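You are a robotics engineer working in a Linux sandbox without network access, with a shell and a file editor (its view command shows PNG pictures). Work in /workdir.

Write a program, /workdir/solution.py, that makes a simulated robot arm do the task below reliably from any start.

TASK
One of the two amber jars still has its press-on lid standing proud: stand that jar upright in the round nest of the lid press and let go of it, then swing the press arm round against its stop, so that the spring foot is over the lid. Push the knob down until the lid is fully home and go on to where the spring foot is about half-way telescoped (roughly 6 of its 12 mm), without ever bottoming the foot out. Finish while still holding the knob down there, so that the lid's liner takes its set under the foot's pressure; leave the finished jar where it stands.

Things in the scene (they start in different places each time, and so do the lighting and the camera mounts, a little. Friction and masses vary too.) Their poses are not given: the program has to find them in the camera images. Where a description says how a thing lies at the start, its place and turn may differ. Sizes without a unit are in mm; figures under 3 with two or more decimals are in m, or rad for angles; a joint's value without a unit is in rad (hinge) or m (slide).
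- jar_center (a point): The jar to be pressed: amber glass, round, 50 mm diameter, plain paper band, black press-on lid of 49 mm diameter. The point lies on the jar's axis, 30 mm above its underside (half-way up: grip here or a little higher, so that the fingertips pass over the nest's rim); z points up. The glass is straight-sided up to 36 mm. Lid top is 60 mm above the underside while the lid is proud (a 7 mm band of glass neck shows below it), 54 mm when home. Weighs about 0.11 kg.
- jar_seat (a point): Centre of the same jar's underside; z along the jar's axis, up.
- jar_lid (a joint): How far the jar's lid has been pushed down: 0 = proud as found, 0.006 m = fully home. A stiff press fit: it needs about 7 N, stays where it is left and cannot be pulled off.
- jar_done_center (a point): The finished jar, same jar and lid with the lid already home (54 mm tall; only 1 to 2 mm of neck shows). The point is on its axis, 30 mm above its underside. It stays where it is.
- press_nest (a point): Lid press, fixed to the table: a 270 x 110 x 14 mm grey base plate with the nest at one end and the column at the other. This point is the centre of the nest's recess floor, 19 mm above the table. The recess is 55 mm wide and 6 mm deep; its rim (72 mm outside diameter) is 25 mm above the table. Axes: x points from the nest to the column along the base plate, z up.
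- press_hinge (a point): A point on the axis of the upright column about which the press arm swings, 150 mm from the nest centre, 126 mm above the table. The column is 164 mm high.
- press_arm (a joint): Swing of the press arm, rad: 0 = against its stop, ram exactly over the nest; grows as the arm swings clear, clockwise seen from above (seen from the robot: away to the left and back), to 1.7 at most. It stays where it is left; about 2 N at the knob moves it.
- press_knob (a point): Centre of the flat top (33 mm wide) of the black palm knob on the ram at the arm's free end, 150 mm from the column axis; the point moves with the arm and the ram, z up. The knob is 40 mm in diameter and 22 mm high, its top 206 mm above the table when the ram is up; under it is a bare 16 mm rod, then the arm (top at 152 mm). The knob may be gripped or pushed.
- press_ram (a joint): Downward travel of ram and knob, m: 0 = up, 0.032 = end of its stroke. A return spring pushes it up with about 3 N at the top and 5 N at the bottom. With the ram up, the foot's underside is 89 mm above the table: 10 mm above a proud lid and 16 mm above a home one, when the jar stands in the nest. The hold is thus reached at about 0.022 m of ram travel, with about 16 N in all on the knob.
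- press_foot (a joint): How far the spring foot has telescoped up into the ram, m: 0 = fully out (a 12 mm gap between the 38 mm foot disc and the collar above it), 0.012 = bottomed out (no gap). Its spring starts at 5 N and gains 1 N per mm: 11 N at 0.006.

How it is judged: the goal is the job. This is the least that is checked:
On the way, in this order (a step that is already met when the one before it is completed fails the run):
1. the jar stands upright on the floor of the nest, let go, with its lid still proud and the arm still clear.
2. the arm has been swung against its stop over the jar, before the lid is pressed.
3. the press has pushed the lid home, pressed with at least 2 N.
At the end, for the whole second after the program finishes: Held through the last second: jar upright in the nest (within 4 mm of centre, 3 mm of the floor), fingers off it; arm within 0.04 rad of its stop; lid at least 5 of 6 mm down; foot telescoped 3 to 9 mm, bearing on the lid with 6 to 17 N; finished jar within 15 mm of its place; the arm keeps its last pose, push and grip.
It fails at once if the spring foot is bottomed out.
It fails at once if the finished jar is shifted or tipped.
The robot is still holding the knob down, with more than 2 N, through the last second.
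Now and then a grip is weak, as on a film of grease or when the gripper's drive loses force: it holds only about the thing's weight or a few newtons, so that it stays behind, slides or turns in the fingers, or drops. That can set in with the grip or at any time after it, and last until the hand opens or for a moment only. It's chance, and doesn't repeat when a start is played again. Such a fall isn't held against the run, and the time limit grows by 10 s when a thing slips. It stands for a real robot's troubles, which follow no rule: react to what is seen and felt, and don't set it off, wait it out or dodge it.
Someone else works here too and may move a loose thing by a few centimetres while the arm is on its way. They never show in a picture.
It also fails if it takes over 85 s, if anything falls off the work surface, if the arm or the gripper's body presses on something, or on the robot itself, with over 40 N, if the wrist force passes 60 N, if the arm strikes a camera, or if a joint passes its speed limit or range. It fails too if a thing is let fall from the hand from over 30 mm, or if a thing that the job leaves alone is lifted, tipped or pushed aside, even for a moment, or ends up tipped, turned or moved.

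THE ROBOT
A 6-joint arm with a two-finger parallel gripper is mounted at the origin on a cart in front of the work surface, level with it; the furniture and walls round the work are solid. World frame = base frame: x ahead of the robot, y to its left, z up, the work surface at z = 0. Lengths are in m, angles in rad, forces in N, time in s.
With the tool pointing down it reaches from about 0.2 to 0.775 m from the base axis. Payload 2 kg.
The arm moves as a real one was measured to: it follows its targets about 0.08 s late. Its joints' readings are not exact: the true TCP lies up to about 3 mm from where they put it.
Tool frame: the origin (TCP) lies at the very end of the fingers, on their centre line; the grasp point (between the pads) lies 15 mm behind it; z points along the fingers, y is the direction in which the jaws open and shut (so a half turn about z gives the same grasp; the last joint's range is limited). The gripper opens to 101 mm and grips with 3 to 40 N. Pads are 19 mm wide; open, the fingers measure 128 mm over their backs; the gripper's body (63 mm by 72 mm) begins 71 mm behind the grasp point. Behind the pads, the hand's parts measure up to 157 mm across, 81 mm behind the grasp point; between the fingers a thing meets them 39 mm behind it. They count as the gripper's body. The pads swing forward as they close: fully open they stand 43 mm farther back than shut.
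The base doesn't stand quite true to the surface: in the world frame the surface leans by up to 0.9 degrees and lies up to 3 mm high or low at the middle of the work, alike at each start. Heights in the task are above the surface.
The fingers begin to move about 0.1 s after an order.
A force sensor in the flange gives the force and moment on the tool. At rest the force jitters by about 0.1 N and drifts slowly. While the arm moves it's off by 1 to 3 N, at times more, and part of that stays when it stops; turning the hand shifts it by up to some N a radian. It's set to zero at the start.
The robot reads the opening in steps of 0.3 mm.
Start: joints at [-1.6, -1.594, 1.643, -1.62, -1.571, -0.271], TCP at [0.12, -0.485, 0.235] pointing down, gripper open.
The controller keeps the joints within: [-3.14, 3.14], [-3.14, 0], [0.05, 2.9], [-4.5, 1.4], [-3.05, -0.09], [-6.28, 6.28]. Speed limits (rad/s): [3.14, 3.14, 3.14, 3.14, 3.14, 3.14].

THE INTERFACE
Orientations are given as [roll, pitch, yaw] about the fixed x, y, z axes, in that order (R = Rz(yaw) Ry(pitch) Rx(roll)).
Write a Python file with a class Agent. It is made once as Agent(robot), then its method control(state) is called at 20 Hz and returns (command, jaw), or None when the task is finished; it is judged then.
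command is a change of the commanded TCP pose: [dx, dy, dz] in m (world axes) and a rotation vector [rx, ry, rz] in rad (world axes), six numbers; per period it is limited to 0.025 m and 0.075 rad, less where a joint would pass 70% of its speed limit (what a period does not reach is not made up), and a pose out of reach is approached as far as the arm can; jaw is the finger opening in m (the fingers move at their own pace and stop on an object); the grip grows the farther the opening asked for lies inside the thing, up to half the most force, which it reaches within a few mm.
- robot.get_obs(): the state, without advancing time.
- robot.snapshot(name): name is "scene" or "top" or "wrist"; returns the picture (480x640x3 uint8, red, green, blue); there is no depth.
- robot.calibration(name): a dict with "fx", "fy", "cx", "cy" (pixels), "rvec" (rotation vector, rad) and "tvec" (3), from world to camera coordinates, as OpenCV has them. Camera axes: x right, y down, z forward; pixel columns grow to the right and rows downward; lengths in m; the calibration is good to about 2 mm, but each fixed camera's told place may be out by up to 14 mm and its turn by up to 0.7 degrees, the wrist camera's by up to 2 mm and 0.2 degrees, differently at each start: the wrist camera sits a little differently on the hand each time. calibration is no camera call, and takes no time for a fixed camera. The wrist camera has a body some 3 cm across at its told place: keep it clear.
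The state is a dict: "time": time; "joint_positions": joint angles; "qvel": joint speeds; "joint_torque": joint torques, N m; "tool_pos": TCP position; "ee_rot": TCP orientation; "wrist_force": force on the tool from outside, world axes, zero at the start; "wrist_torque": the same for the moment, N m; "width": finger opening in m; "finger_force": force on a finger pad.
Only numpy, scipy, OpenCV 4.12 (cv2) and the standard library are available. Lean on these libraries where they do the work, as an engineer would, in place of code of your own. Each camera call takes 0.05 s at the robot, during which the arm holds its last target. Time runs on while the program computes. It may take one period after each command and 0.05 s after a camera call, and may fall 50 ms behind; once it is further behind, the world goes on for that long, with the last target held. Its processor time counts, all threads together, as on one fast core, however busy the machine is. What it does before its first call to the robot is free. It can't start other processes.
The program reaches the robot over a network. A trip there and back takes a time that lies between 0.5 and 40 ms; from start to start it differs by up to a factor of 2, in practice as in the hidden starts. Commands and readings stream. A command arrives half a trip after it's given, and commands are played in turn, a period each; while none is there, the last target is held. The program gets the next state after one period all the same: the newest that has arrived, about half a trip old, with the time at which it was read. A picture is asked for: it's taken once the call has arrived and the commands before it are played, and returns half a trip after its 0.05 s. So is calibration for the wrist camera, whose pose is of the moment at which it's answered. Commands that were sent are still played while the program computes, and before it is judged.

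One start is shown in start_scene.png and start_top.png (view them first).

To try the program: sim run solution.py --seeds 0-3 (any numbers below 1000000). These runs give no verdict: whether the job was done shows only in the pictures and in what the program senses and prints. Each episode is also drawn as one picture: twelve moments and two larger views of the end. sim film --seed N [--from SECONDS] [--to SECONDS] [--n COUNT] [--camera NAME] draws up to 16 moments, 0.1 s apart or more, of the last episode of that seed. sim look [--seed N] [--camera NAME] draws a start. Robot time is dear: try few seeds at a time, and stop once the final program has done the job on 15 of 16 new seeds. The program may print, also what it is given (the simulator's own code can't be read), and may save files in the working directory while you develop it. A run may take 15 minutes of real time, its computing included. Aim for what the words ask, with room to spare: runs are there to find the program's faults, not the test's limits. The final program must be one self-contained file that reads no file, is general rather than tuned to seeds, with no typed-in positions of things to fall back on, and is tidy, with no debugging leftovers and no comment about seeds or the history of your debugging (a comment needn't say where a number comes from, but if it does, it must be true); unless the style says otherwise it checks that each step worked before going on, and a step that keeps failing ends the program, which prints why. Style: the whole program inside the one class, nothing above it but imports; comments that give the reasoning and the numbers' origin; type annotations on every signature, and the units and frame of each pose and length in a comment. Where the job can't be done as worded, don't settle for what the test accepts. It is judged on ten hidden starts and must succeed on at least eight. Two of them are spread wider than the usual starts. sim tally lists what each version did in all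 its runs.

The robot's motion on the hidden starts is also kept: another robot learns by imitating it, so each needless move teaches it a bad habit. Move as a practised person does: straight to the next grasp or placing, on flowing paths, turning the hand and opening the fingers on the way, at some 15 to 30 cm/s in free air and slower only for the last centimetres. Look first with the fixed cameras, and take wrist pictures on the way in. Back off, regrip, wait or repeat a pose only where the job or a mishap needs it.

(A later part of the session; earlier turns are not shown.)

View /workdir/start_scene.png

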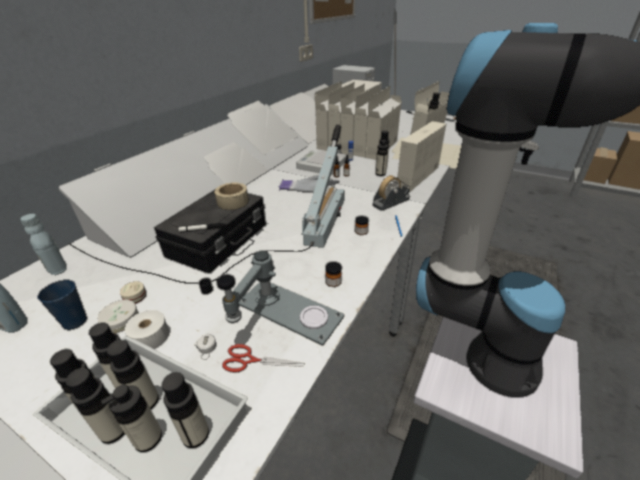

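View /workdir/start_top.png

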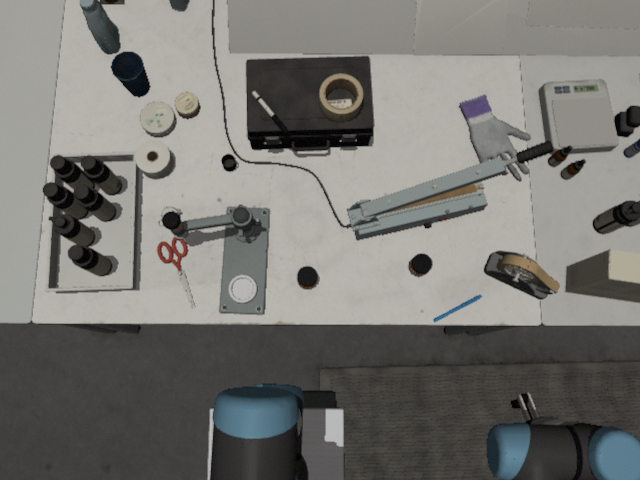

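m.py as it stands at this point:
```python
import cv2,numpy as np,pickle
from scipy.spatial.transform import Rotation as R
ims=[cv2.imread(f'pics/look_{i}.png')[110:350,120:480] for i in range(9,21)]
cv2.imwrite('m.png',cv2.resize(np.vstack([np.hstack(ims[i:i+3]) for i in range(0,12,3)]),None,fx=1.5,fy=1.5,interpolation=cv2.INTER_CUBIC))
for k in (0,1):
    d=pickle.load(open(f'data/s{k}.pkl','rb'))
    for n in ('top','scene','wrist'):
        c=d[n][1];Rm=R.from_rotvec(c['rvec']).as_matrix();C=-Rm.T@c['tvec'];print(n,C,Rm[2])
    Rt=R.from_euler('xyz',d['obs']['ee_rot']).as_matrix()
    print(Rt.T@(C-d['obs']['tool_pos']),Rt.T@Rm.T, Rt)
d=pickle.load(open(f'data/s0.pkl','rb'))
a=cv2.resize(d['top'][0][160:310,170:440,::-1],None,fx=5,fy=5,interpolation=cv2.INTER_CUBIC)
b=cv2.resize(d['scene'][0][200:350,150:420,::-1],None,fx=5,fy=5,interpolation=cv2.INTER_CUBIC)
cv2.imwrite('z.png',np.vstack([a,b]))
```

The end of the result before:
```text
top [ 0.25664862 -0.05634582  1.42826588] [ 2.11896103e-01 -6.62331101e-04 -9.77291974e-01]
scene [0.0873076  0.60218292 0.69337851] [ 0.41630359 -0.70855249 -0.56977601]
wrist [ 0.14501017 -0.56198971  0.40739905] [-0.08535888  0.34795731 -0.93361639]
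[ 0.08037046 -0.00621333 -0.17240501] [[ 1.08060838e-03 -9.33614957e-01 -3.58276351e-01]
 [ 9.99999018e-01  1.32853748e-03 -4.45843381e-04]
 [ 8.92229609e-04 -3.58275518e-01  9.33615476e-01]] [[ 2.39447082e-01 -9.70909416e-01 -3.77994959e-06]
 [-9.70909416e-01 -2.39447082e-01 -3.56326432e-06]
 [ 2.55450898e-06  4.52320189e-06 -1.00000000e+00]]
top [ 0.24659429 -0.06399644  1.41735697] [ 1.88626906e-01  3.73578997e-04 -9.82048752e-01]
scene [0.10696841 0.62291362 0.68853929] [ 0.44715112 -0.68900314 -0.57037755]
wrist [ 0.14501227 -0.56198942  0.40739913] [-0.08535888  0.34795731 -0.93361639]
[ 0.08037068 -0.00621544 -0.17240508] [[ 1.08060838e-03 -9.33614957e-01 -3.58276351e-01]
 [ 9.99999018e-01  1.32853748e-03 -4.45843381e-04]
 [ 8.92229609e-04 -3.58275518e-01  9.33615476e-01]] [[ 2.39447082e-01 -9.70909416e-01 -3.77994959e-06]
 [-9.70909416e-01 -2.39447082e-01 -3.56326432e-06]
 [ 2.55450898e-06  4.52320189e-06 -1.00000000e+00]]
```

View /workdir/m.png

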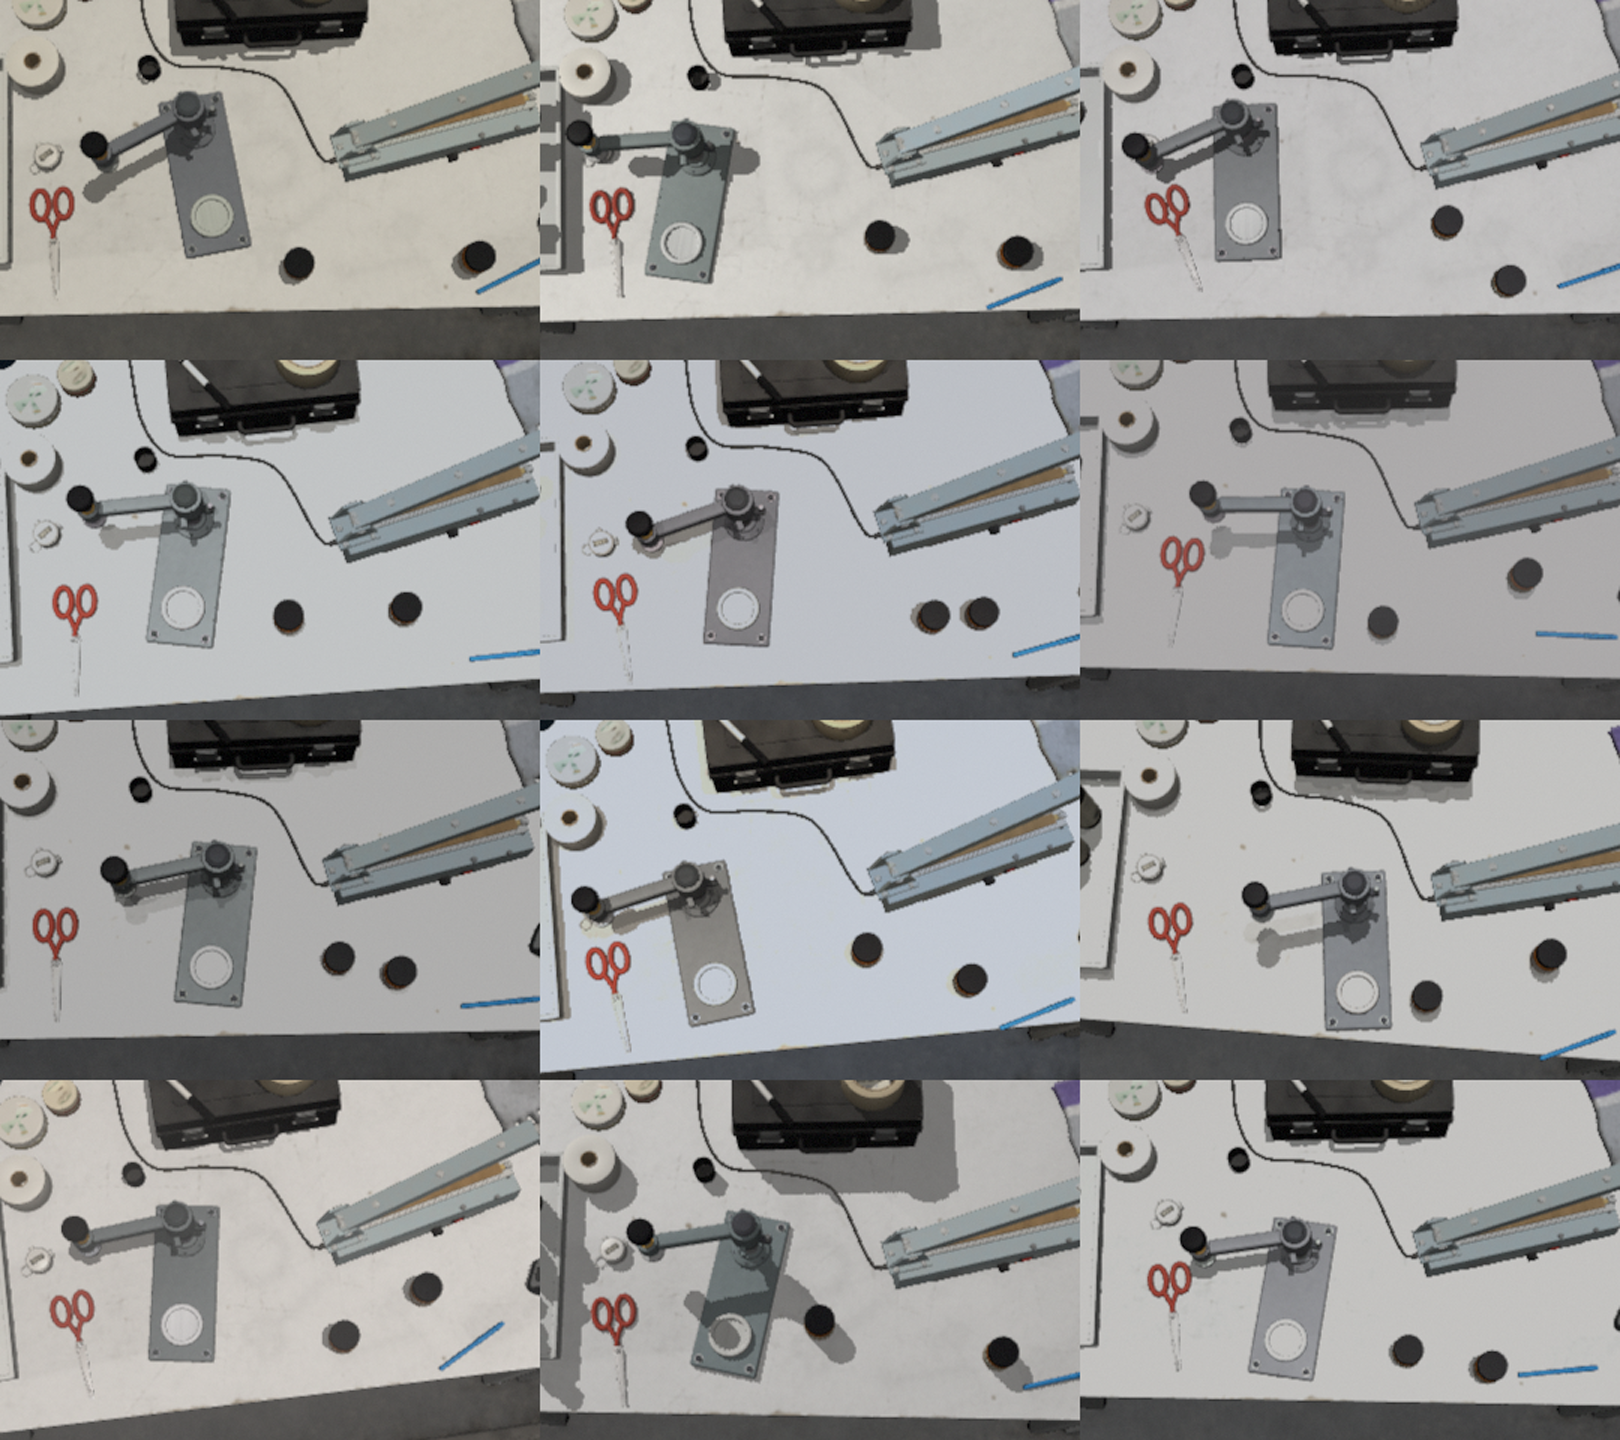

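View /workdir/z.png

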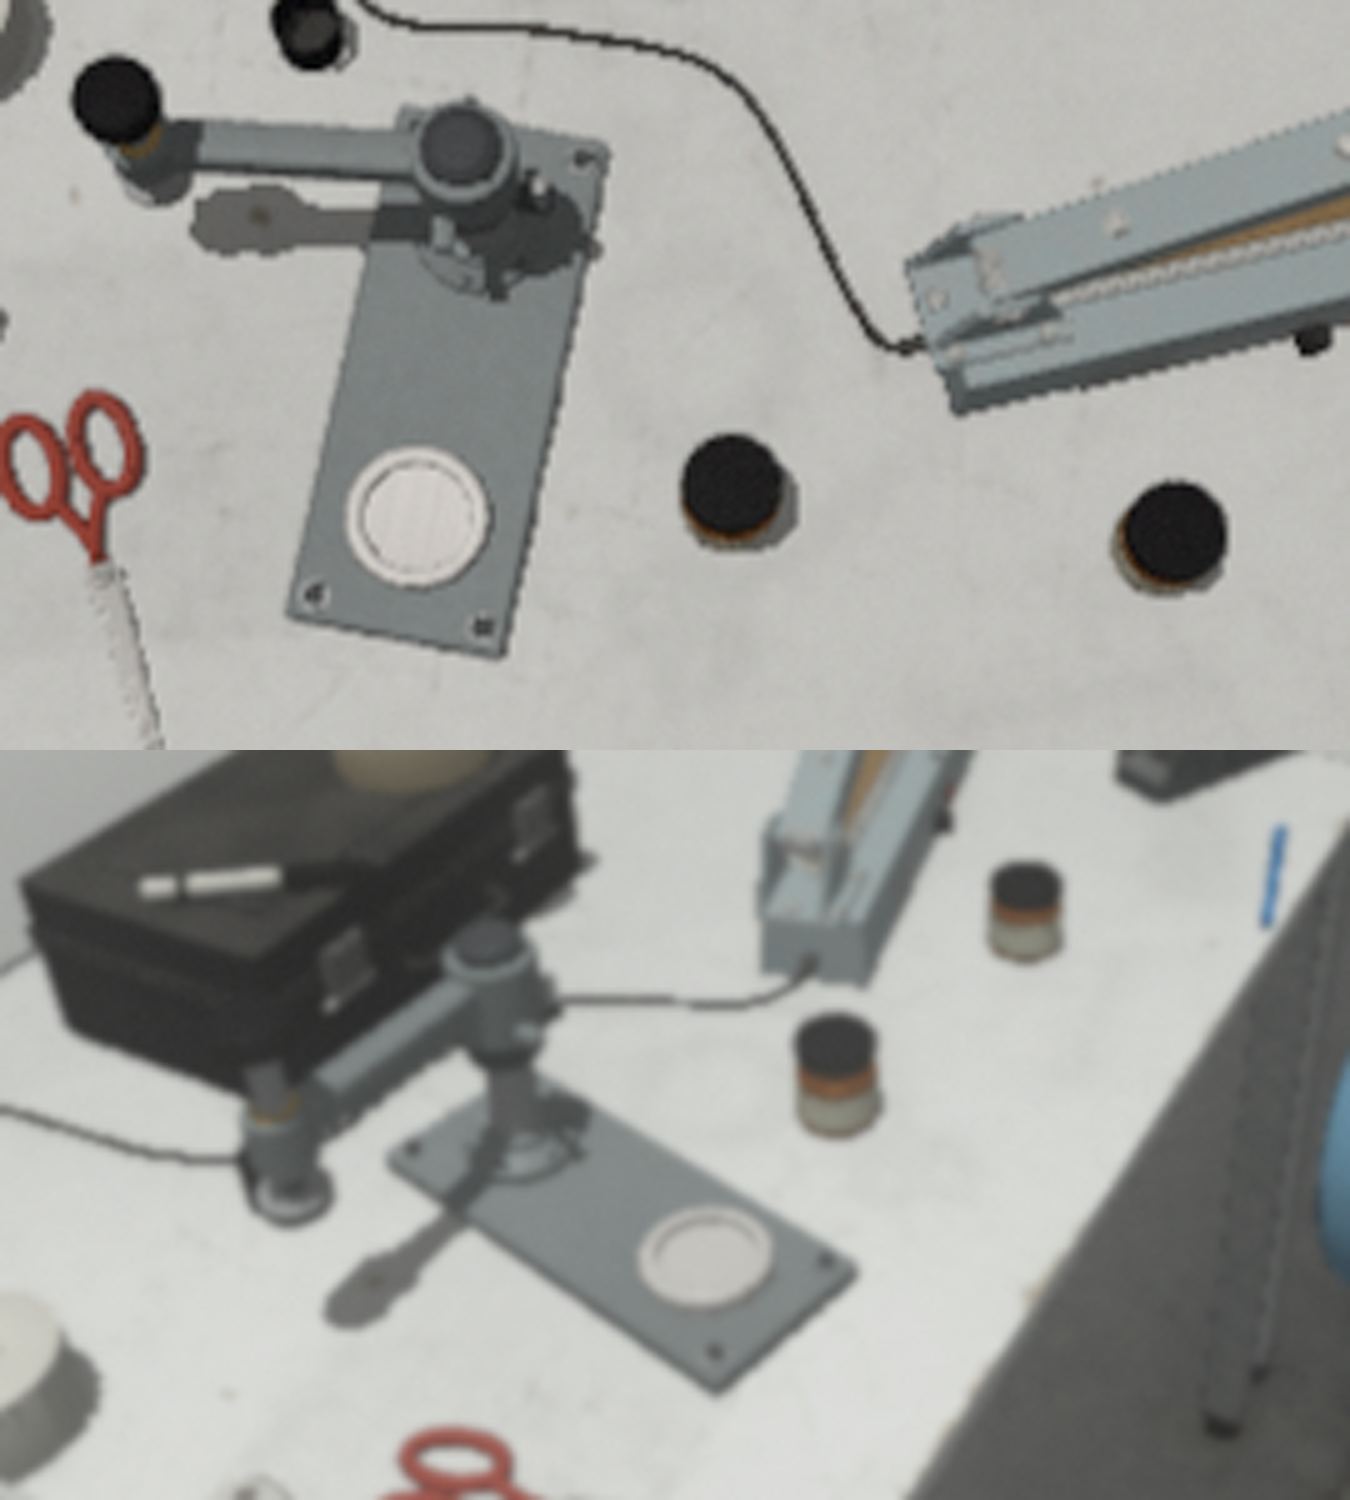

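```bash
cd /workdir; for s in 6 7 8 9 10 11 12; do sim look --seed $s; done; cat > m.py <<'E'
import cv2,numpy as np
ims=[cv2.imread(f'pics/look_{i}.png')[190:350,180:420] for i in list(range(2,7))+list(range(21,28))]
cv2.imwrite('m.png',cv2.resize(np.vstack([np.hstack(ims[i:i+3]) for i in range(0,12,3)]),None,fx=2.5,fy=2.5,interpolation=cv2.INTER_CUBIC))
E
python3 m.py
```

View /workdir/m.png

```text
picture: /workdir/pics/look_21.png
picture: /workdir/pics/look_22.png
picture: /workdir/pics/look_23.png
picture: /workdir/pics/look_24.png
picture: /workdir/pics/look_25.png
picture: /workdir/pics/look_26.png
picture: /workdir/pics/look_27.png
```

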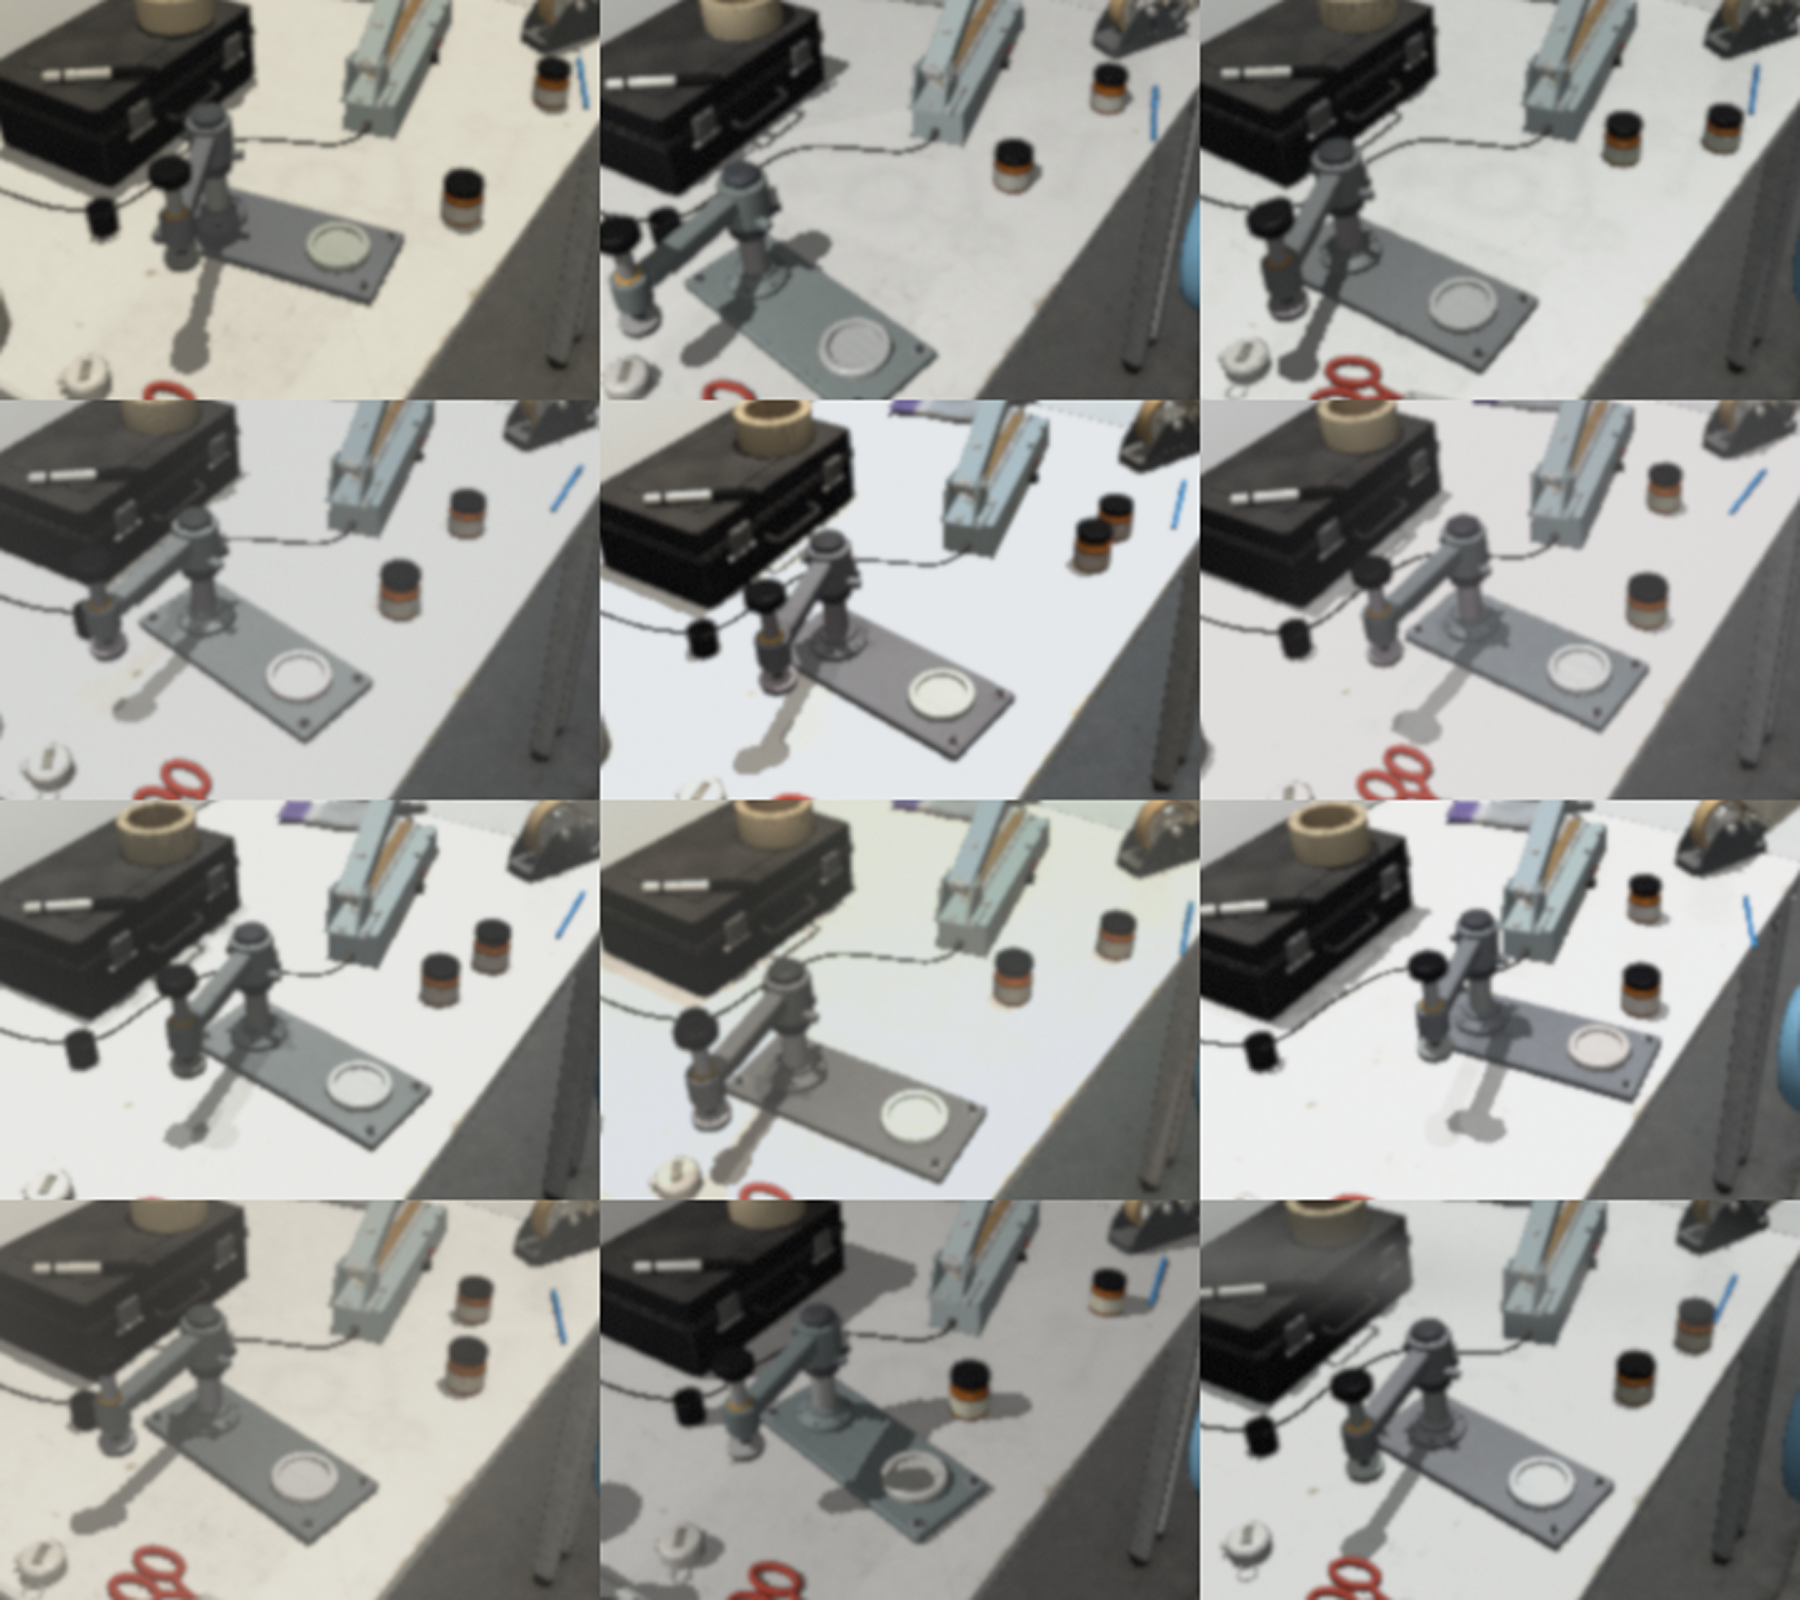

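```bash
cd /workdir; cat > probe1.py <<'E'
import numpy as np, cv2, pickle
from scipy.spatial.transform import Rotation as R
class Agent:
    def __init__(s, robot):
        s.r=robot; s.log=[]; s.pics=[]
        s.st=robot.get_obs(); s.p=s.st['tool_pos'].copy(); s.yaw=s.st['ee_rot'][2]; s.jaw=0.101
        c=robot.calibration('top'); s.c=c
        s.g=s.job()
    def bp(s,u,v,z):
        c=s.c;Rm=R.from_rotvec(c['rvec']).as_matrix();C=-Rm.T@c['tvec']
        d=Rm.T@np.array([(u-c['cx'])/c['fx'],(v-c['cy'])/c['fy'],1]);return C+d*(z-C[2])/d[2]
    def snap(s,tag,cal=True,cam='wrist'):
        t0=s.st['time']; im=s.r.snapshot(cam); o=s.r.get_obs(); c=s.r.calibration(cam) if cal else None; o2=s.r.get_obs()
        s.pics.append(dict(tag=tag,t0=t0,im=im,o=o,c=c,o2=o2,cmd=s.p.copy()))
        print(tag,t0,o['time'],o2['time'])
    def move(s,p,yaw,v=0.25,snaps=()):
        p=np.array(p);p0=s.p.copy();y0=s.yaw
        n=int(max(np.linalg.norm(p-p0)/v*1.6,abs(yaw-y0)/1.0*1.6,0.3)/0.05)+1
        for i in range(1,n+1):
            u=i/n;u=u*u*(3-2*u);q=p0+(p-p0)*u;y=y0+(yaw-y0)*u
            d=np.r_[q-s.p,0,0,y-s.yaw];s.p=q;s.yaw=y
            yield d
            if any(int(f*n)==i for f in snaps): s.snap('mov',False)
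    def wait(s,n):
        for i in range(n): yield np.zeros(6)
    def job(s):
        a=s.bp(316.5,257.5,.06);b=s.bp(405,267,.054);n=s.bp(253.5,263,.025);k=s.bp(193,180,.206);print(a,b,n,k)
        yield from s.move([b[0],b[1]-.03,.235],-np.pi/2,snaps=(.6,.8));yield from s.wait(6);s.snap('far')
        s.jaw=.075
        yield from s.move([a[0],a[1],.13],-np.pi/2,snaps=(.3,.5,.7));yield from s.wait(6);s.snap('hov')
        yield from s.move([a[0],a[1],.075],-np.pi/2);yield from s.wait(6);s.snap('hov2');s.snap('sc75',cam='scene')
        s.jaw=.05
        yield from s.move([n[0],n[1],.11],-np.pi/2,snaps=(.5,));yield from s.wait(6);s.snap('nest');s.snap('sc50',cam='scene')
        s.jaw=0
        yield from s.wait(20);s.snap('nest0');s.snap('sc0',cam='scene')
        yield from s.move([n[0],n[1],.26],-np.pi/2)
        yield from s.move([k[0]+.04,k[1],.26],-np.pi+.1);yield from s.wait(6);s.snap('knob');s.snap('sck',cam='scene')
        pickle.dump((s.log,s.pics),open('/workdir/data/p1.pkl','wb'))
    def control(s,st):
        s.st=st; s.log.append((st,s.p.copy(),s.yaw,s.jaw))
        d=next(s.g,None)
        return None if d is None else (d,s.jaw)
E
sim run probe1.py --seeds 0; cat > m.py <<'E'
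import cv2,numpy as np,pickle
log,pics=pickle.load(open('data/p1.pkl','rb'))
ims=[p['im'][...,::-1] for p in pics if p['tag']!='mov']+[p['im'][...,::-1] for p in pics if p['tag']=='mov'][1:3]
cv2.imwrite('m.png',np.vstack([np.hstack(ims[i:i+3]) for i in range(0,12,3)]))
E
python3 m.py
```

View /workdir/m.png

```text
seed 0: ran (14.2 s)
  peaks (forces smoothed over 0.04 s; joint_speed as a share of its limit): {'wrist_N': 2.32, 'joint_speed': 0.33}
  printed:
    [ 0.51985768 -0.08660811  0.06      ] [ 0.49552759 -0.29941435  0.054     ] [0.51440835 0.06794706 0.025     ] [0.66924403 0.18743221 0.206     ]
    mov 1.5417 1.6083 1.6083
    mov 2.1583 2.225 2.225
    far 3.075 3.1417 3.1583
    mov 3.6583 3.7167 3.7167
    mov 4.0667 4.1333 4.1333
    mov 4.4833 4.55 4.55
    hov 5.4 5.4667 5.4833
    hov2 6.1833 6.25 6.2667
    sc75 6.1833 6.3333 6.3333
    mov 6.8333 6.9 6.9
    nest 7.75 7.8083 7.825
    sc50 7.75 7.8917 7.8917
    nest0 8.8917 8.9583 8.975
    sc0 8.8917 9.0417 9.0417
    knob 12.7417 12.8083 12.825
    sck 12.7417 12.8917 12.8917
seed 0 drawn, picture: /workdir/pics/film_3_0.png
1 run
```

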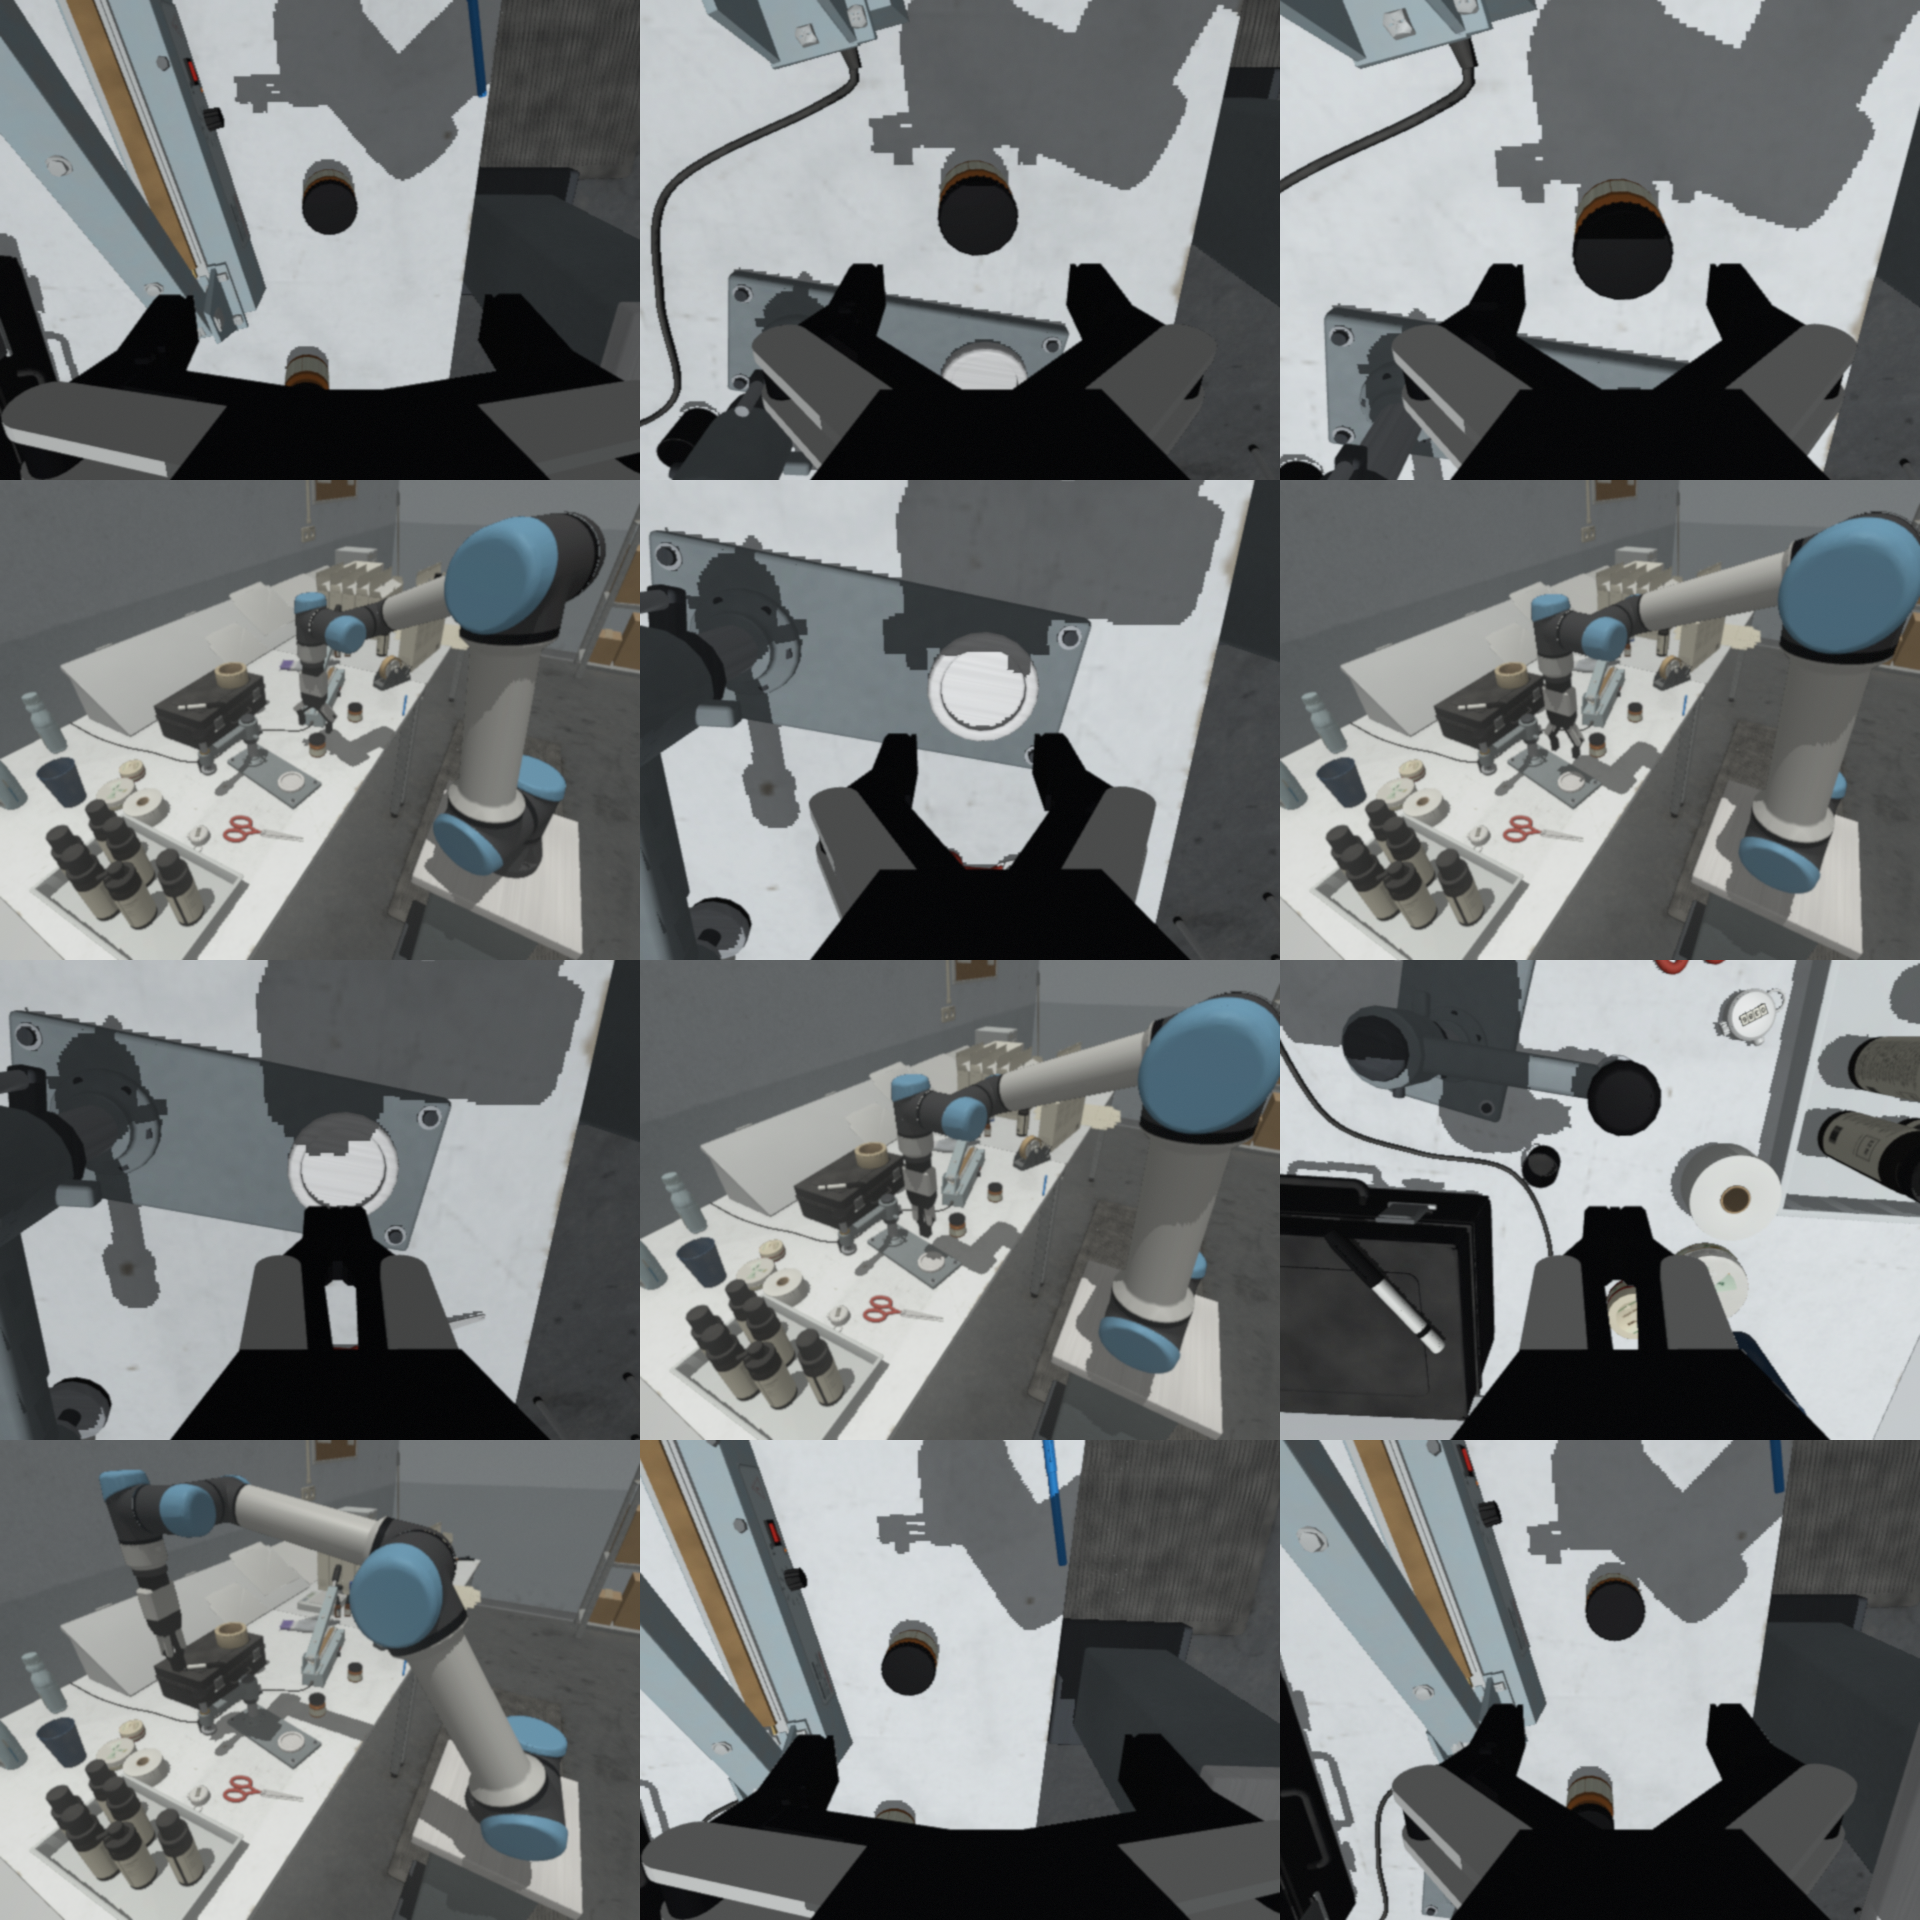

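```bash
cd /workdir; cat > m.py <<'E'
import cv2,numpy as np,pickle
from scipy.spatial.transform import Rotation as R
np.set_printoptions(precision=4,suppress=True,linewidth=150)
log,pics=pickle.load(open('data/p1.pkl','rb'))
for p in pics:
    if p['c'] is None or p['tag'].startswith('sc'): continue
    c=p['c'];Rm=R.from_rotvec(c['rvec']).as_matrix();C=-Rm.T@c['tvec'];o=p['o2']
    Rt=R.from_euler('xyz',o['ee_rot']).as_matrix()
    print(p['tag'],Rt.T@(C-o['tool_pos']),R.from_matrix(Rt.T@Rm.T).as_rotvec(),o['tool_pos']-p['cmd'],o['width'],o['wrist_force'],o['ee_rot'])
for st,p,y,j in log[20:75]: print(round(st['time'],4),st['tool_pos'],p,st['wrist_force'],st['width'],j)
P={p['tag']:p for p in pics}
mv=[p for p in pics if p['tag']=='mov']
f=lambda im,u,v,h,k:cv2.resize(im[v-h:v+h,u-h:u+h,::-1],(600,600),interpolation=cv2.INTER_CUBIC)
g=lambda im:(255*(im/255.)**.6).astype(np.uint8)
cv2.imwrite('m.png',g(np.vstack([np.hstack([f(P['far']['im'],330,200,50,0),f(P['hov']['im'],337,210,60,0),f(P['hov2']['im'],342,240,75,0)]),np.hstack([f(P['nest']['im'],343,205,75,0),f(P['knob']['im'],343,140,60,0),f(P['far']['im'],308,370,40,0)])])))
E
python3 m.py
```

View /workdir/m.png

```text
far [ 0.0804 -0.0062 -0.1724] [-0.2869 -0.288   1.5504] [-0.  0. -0.] 0.10082 [ 0.9732 -0.4753 -0.5451] [ 3.1416  0.     -1.5708]
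hov [ 0.0804 -0.0062 -0.1724] [-0.2869 -0.288   1.5504] [-0.  0. -0.] 0.074976 [ 0.965  -0.7706  0.2815] [ 3.1416  0.     -1.5708]
hov2 [ 0.0804 -0.0062 -0.1724] [-0.2869 -0.288   1.5504] [-0. -0. -0.] 0.074976 [ 1.2432 -0.1343 -0.0975] [ 3.1416  0.     -1.5708]
nest [ 0.0804 -0.0062 -0.1724] [-0.2869 -0.288   1.5504] [0. 0. 0.] 0.049984 [ 1.6431 -0.1702 -0.3582] [-3.1416 -0.     -1.5708]
nest0 [ 0.0804 -0.0062 -0.1724] [-0.2869 -0.288   1.5504] [-0. -0. -0.] -0.0 [ 1.8343 -0.4432 -0.3207] [ 3.1416 -0.     -1.5708]
knob [ 0.0804 -0.0062 -0.1724] [-0.2869 -0.288   1.5504] [-0.  0.  0.] -0.0 [ 4.6388 -7.564  -0.1589] [ 3.1416  0.     -3.0416]
0.9917 [ 0.222  -0.4431  0.235 ] [ 0.2399 -0.4356  0.235 ] [-0.1143  0.2951 -0.6666] 0.10082 0.101
1.0417 [ 0.2317 -0.4391  0.235 ] [ 0.25   -0.4314  0.235 ] [-0.2714  0.4132  0.4009] 0.10082 0.101
1.0917 [ 0.2416 -0.435   0.235 ] [ 0.2602 -0.4271  0.235 ] [-0.3505 -0.0836 -0.1299] 0.10082 0.101
1.1417 [ 0.2517 -0.4308  0.235 ] [ 0.2706 -0.4228  0.235 ] [ 0.0989  0.2985 -0.2042] 0.10082 0.101
1.1917 [ 0.262  -0.4265  0.235 ] [ 0.2811 -0.4184  0.235 ] [ 0.1781 -0.179  -0.3166] 0.10082 0.101
1.2417 [ 0.2724 -0.4222  0.235 ] [ 0.2917 -0.414   0.235 ] [-0.8674  0.5516 -0.2367] 0.10082 0.101
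1.2917 [ 0.2829 -0.4178  0.235 ] [ 0.3023 -0.4096  0.235 ] [-1.0292 -0.8629 -0.2238] 0.10082 0.101
1.3417 [ 0.2935 -0.4134  0.235 ] [ 0.3129 -0.4052  0.235 ] [-0.3263  0.0587 -1.397 ] 0.10082 0.101
1.3917 [ 0.3041 -0.409   0.235 ] [ 0.3236 -0.4008  0.235 ] [ 0.0019  0.7296 -0.8043] 0.10082 0.101
1.4417 [ 0.3147 -0.4046  0.235 ] [ 0.3341 -0.3964  0.235 ] [ 0.464  -1.1694 -0.3789] 0.10082 0.101
1.4917 [ 0.3253 -0.4002  0.235 ] [ 0.3446 -0.3921  0.235 ] [ 0.7273  0.3301 -0.0918] 0.10082 0.101
1.5417 [ 0.3358 -0.3958  0.235 ] [ 0.355  -0.3877  0.235 ] [-0.0149  0.457  -0.3747] 0.10082 0.101
1.6583 [ 0.3538 -0.3882  0.2351] [ 0.3653 -0.3835  0.235 ] [ 0.0803  0.0595 -0.1502] 0.10082 0.101
1.7083 [ 0.3589 -0.3861  0.2349] [ 0.3754 -0.3793  0.235 ] [-0.8346 -0.7066 -0.337 ] 0.10082 0.101
1.7583 [ 0.3673 -0.3827  0.235 ] [ 0.3853 -0.3752  0.235 ] [-0.2937 -0.0354 -1.1399] 0.10082 0.101
1.8083 [ 0.377  -0.3788  0.235 ] [ 0.3949 -0.3712  0.235 ] [ 0.1603  0.1108 -0.7485] 0.10082 0.101
1.8583 [ 0.3867 -0.3747  0.2351] [ 0.4043 -0.3673  0.235 ] [ 1.2372 -1.1094 -0.3921] 0.10082 0.101
1.9083 [ 0.3964 -0.3707  0.235 ] [ 0.4135 -0.3635  0.235 ] [ 1.0415 -0.6572 -0.1993] 0.10082 0.101
1.9583 [ 0.4057 -0.3668  0.235 ] [ 0.4223 -0.3598  0.235 ] [ 1.3911 -0.981  -0.389 ] 0.10082 0.101
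2.0083 [ 0.4148 -0.363   0.235 ] [ 0.4307 -0.3563  0.235 ] [ 0.9207 -0.6184 -0.008 ] 0.10082 0.101
2.0583 [ 0.4235 -0.3594  0.235 ] [ 0.4388 -0.353   0.235 ] [ 0.7877 -0.3091 -0.2148] 0.10082 0.101
2.1083 [ 0.4319 -0.3559  0.235 ] [ 0.4465 -0.3498  0.235 ] [ 0.8111  0.0762 -0.25  ] 0.10082 0.101
2.1583 [ 0.4399 -0.3525  0.235 ] [ 0.4537 -0.3468  0.235 ] [ 0.4119 -0.0077 -0.6593] 0.10082 0.101
2.275 [ 0.4528 -0.3471  0.235 ] [ 0.4604 -0.344   0.235 ] [0.0791 0.0994 0.0086] 0.10082 0.101
2.325 [ 0.4562 -0.3457  0.2349] [ 0.4667 -0.3414  0.235 ] [-0.1494 -0.5227 -0.1344] 0.10082 0.101
2.375 [ 0.4616 -0.3435  0.235 ] [ 0.4724 -0.339   0.235 ] [-0.3113 -0.7264 -0.2396] 0.10082 0.101
2.425 [ 0.4675 -0.3411  0.235 ] [ 0.4776 -0.3369  0.235 ] [ 0.8432 -0.2449 -0.5556] 0.10082 0.101
2.475 [ 0.4731 -0.3388  0.235 ] [ 0.4822 -0.335   0.235 ] [ 0.6638 -0.2202 -0.5312] 0.10082 0.101
2.525 [ 0.4782 -0.3366  0.235 ] [ 0.4861 -0.3333  0.235 ] [ 0.4244 -0.5483  0.0348] 0.10082 0.101
2.575 [ 0.4826 -0.3348  0.235 ] [ 0.4894 -0.3319  0.235 ] [ 0.9682 -0.5735  0.1406] 0.10082 0.101
2.625 [ 0.4865 -0.3332  0.235 ] [ 0.4921 -0.3309  0.235 ] [ 1.2873 -0.685  -0.3924] 0.10082 0.101
2.675 [ 0.4897 -0.3318  0.235 ] [ 0.494  -0.3301  0.235 ] [ 1.2575  0.1605 -0.4082] 0.10082 0.101
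2.725 [ 0.4922 -0.3308  0.235 ] [ 0.4951 -0.3296  0.235 ] [ 1.2355 -0.0879 -1.1925] 0.10082 0.101
2.775 [ 0.494 -0.33   0.235] [ 0.4955 -0.3294  0.235 ] [ 1.3815 -0.126  -0.8639] 0.10082 0.101
2.825 [ 0.495  -0.3296  0.235 ] [ 0.4955 -0.3294  0.235 ] [ 1.0146 -0.3355 -0.0252] 0.10082 0.101
2.875 [ 0.4954 -0.3294  0.235 ] [ 0.4955 -0.3294  0.235 ] [ 0.9709 -0.6461 -0.4267] 0.10082 0.101
2.925 [ 0.4955 -0.3294  0.235 ] [ 0.4955 -0.3294  0.235 ] [ 1.215  -0.608  -0.3454] 0.10082 0.101
2.975 [ 0.4955 -0.3294  0.235 ] [ 0.4955 -0.3294  0.235 ] [ 0.792  -0.6686 -0.1584] 0.10082 0.101
3.025 [ 0.4955 -0.3294  0.235 ] [ 0.4955 -0.3294  0.235 ] [ 1.0177 -0.4429 -0.1739] 0.10082 0.101
3.075 [ 0.4955 -0.3294  0.235 ] [ 0.4955 -0.3294  0.235 ] [ 1.0671 -0.5436 -0.3174] 0.10082 0.101
3.2083 [ 0.4955 -0.3294  0.235 ] [ 0.4956 -0.3288  0.2347] [ 1.0099 -0.6151 -0.4074] 0.10082 0.075
3.2583 [ 0.4956 -0.3292  0.2349] [ 0.4958 -0.3271  0.234 ] [ 1.2028 -0.6124  0.0855] 0.10082 0.075
3.3083 [ 0.4957 -0.3283  0.2345] [ 0.496  -0.3244  0.2328] [ 1.2648 -1.3255 -0.258 ] 0.09911600000000001 0.075
3.3583 [ 0.4958 -0.3264  0.2336] [ 0.4964 -0.3206  0.2312] [ 0.6333 -1.7393 -0.0941] 0.09599200000000001 0.075
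3.4083 [ 0.4961 -0.3236  0.2324] [ 0.4969 -0.316   0.2292] [ 0.2306 -1.2574  0.1917] 0.09173200000000001 0.075
3.4583 [ 0.4965 -0.3197  0.2307] [ 0.4974 -0.3105  0.2268] [ 0.9435 -0.5043  0.7007] 0.08662 0.075
3.5083 [ 0.497  -0.3149  0.2287] [ 0.4981 -0.3042  0.2241] [ 1.6539 -0.5935 -0.5843] 0.080656 0.075
3.5583 [ 0.4976 -0.3093  0.2262] [ 0.4988 -0.2972  0.2211] [ 1.5774 -2.1063 -0.4826] 0.075544 0.075
3.6083 [ 0.4982 -0.3029  0.2235] [ 0.4995 -0.2895  0.2177] [ 0.9147 -0.844  -1.4809] 0.074976 0.075
3.6583 [ 0.4989 -0.2958  0.2204] [ 0.5004 -0.2813  0.2142] [ 0.7422 -1.3613 -0.4556] 0.074976 0.075
3.7667 [ 0.5002 -0.2824  0.2147] [ 0.5012 -0.2725  0.2104] [ 1.2912 -1.0845  0.2902] 0.074976 0.075
3.8167 [ 0.5008 -0.2782  0.2129] [ 0.5021 -0.2634  0.2064] [ 2.2282 -2.3275  0.7939] 0.074976 0.075
3.8667 [ 0.5015 -0.2707  0.2096] [ 0.5031 -0.2538  0.2023] [ 1.5516 -0.9969 -0.3079] 0.074976 0.075
3.9167 [ 0.5024 -0.2618  0.2057] [ 0.5041 -0.2439  0.198 ] [ 1.3371 -0.5296 -0.8896] 0.074976 0.075
3.9667 [ 0.5034 -0.2522  0.2016] [ 0.5051 -0.2338  0.1937] [ 0.9361 -0.8245 -0.6283] 0.074976 0.075
```

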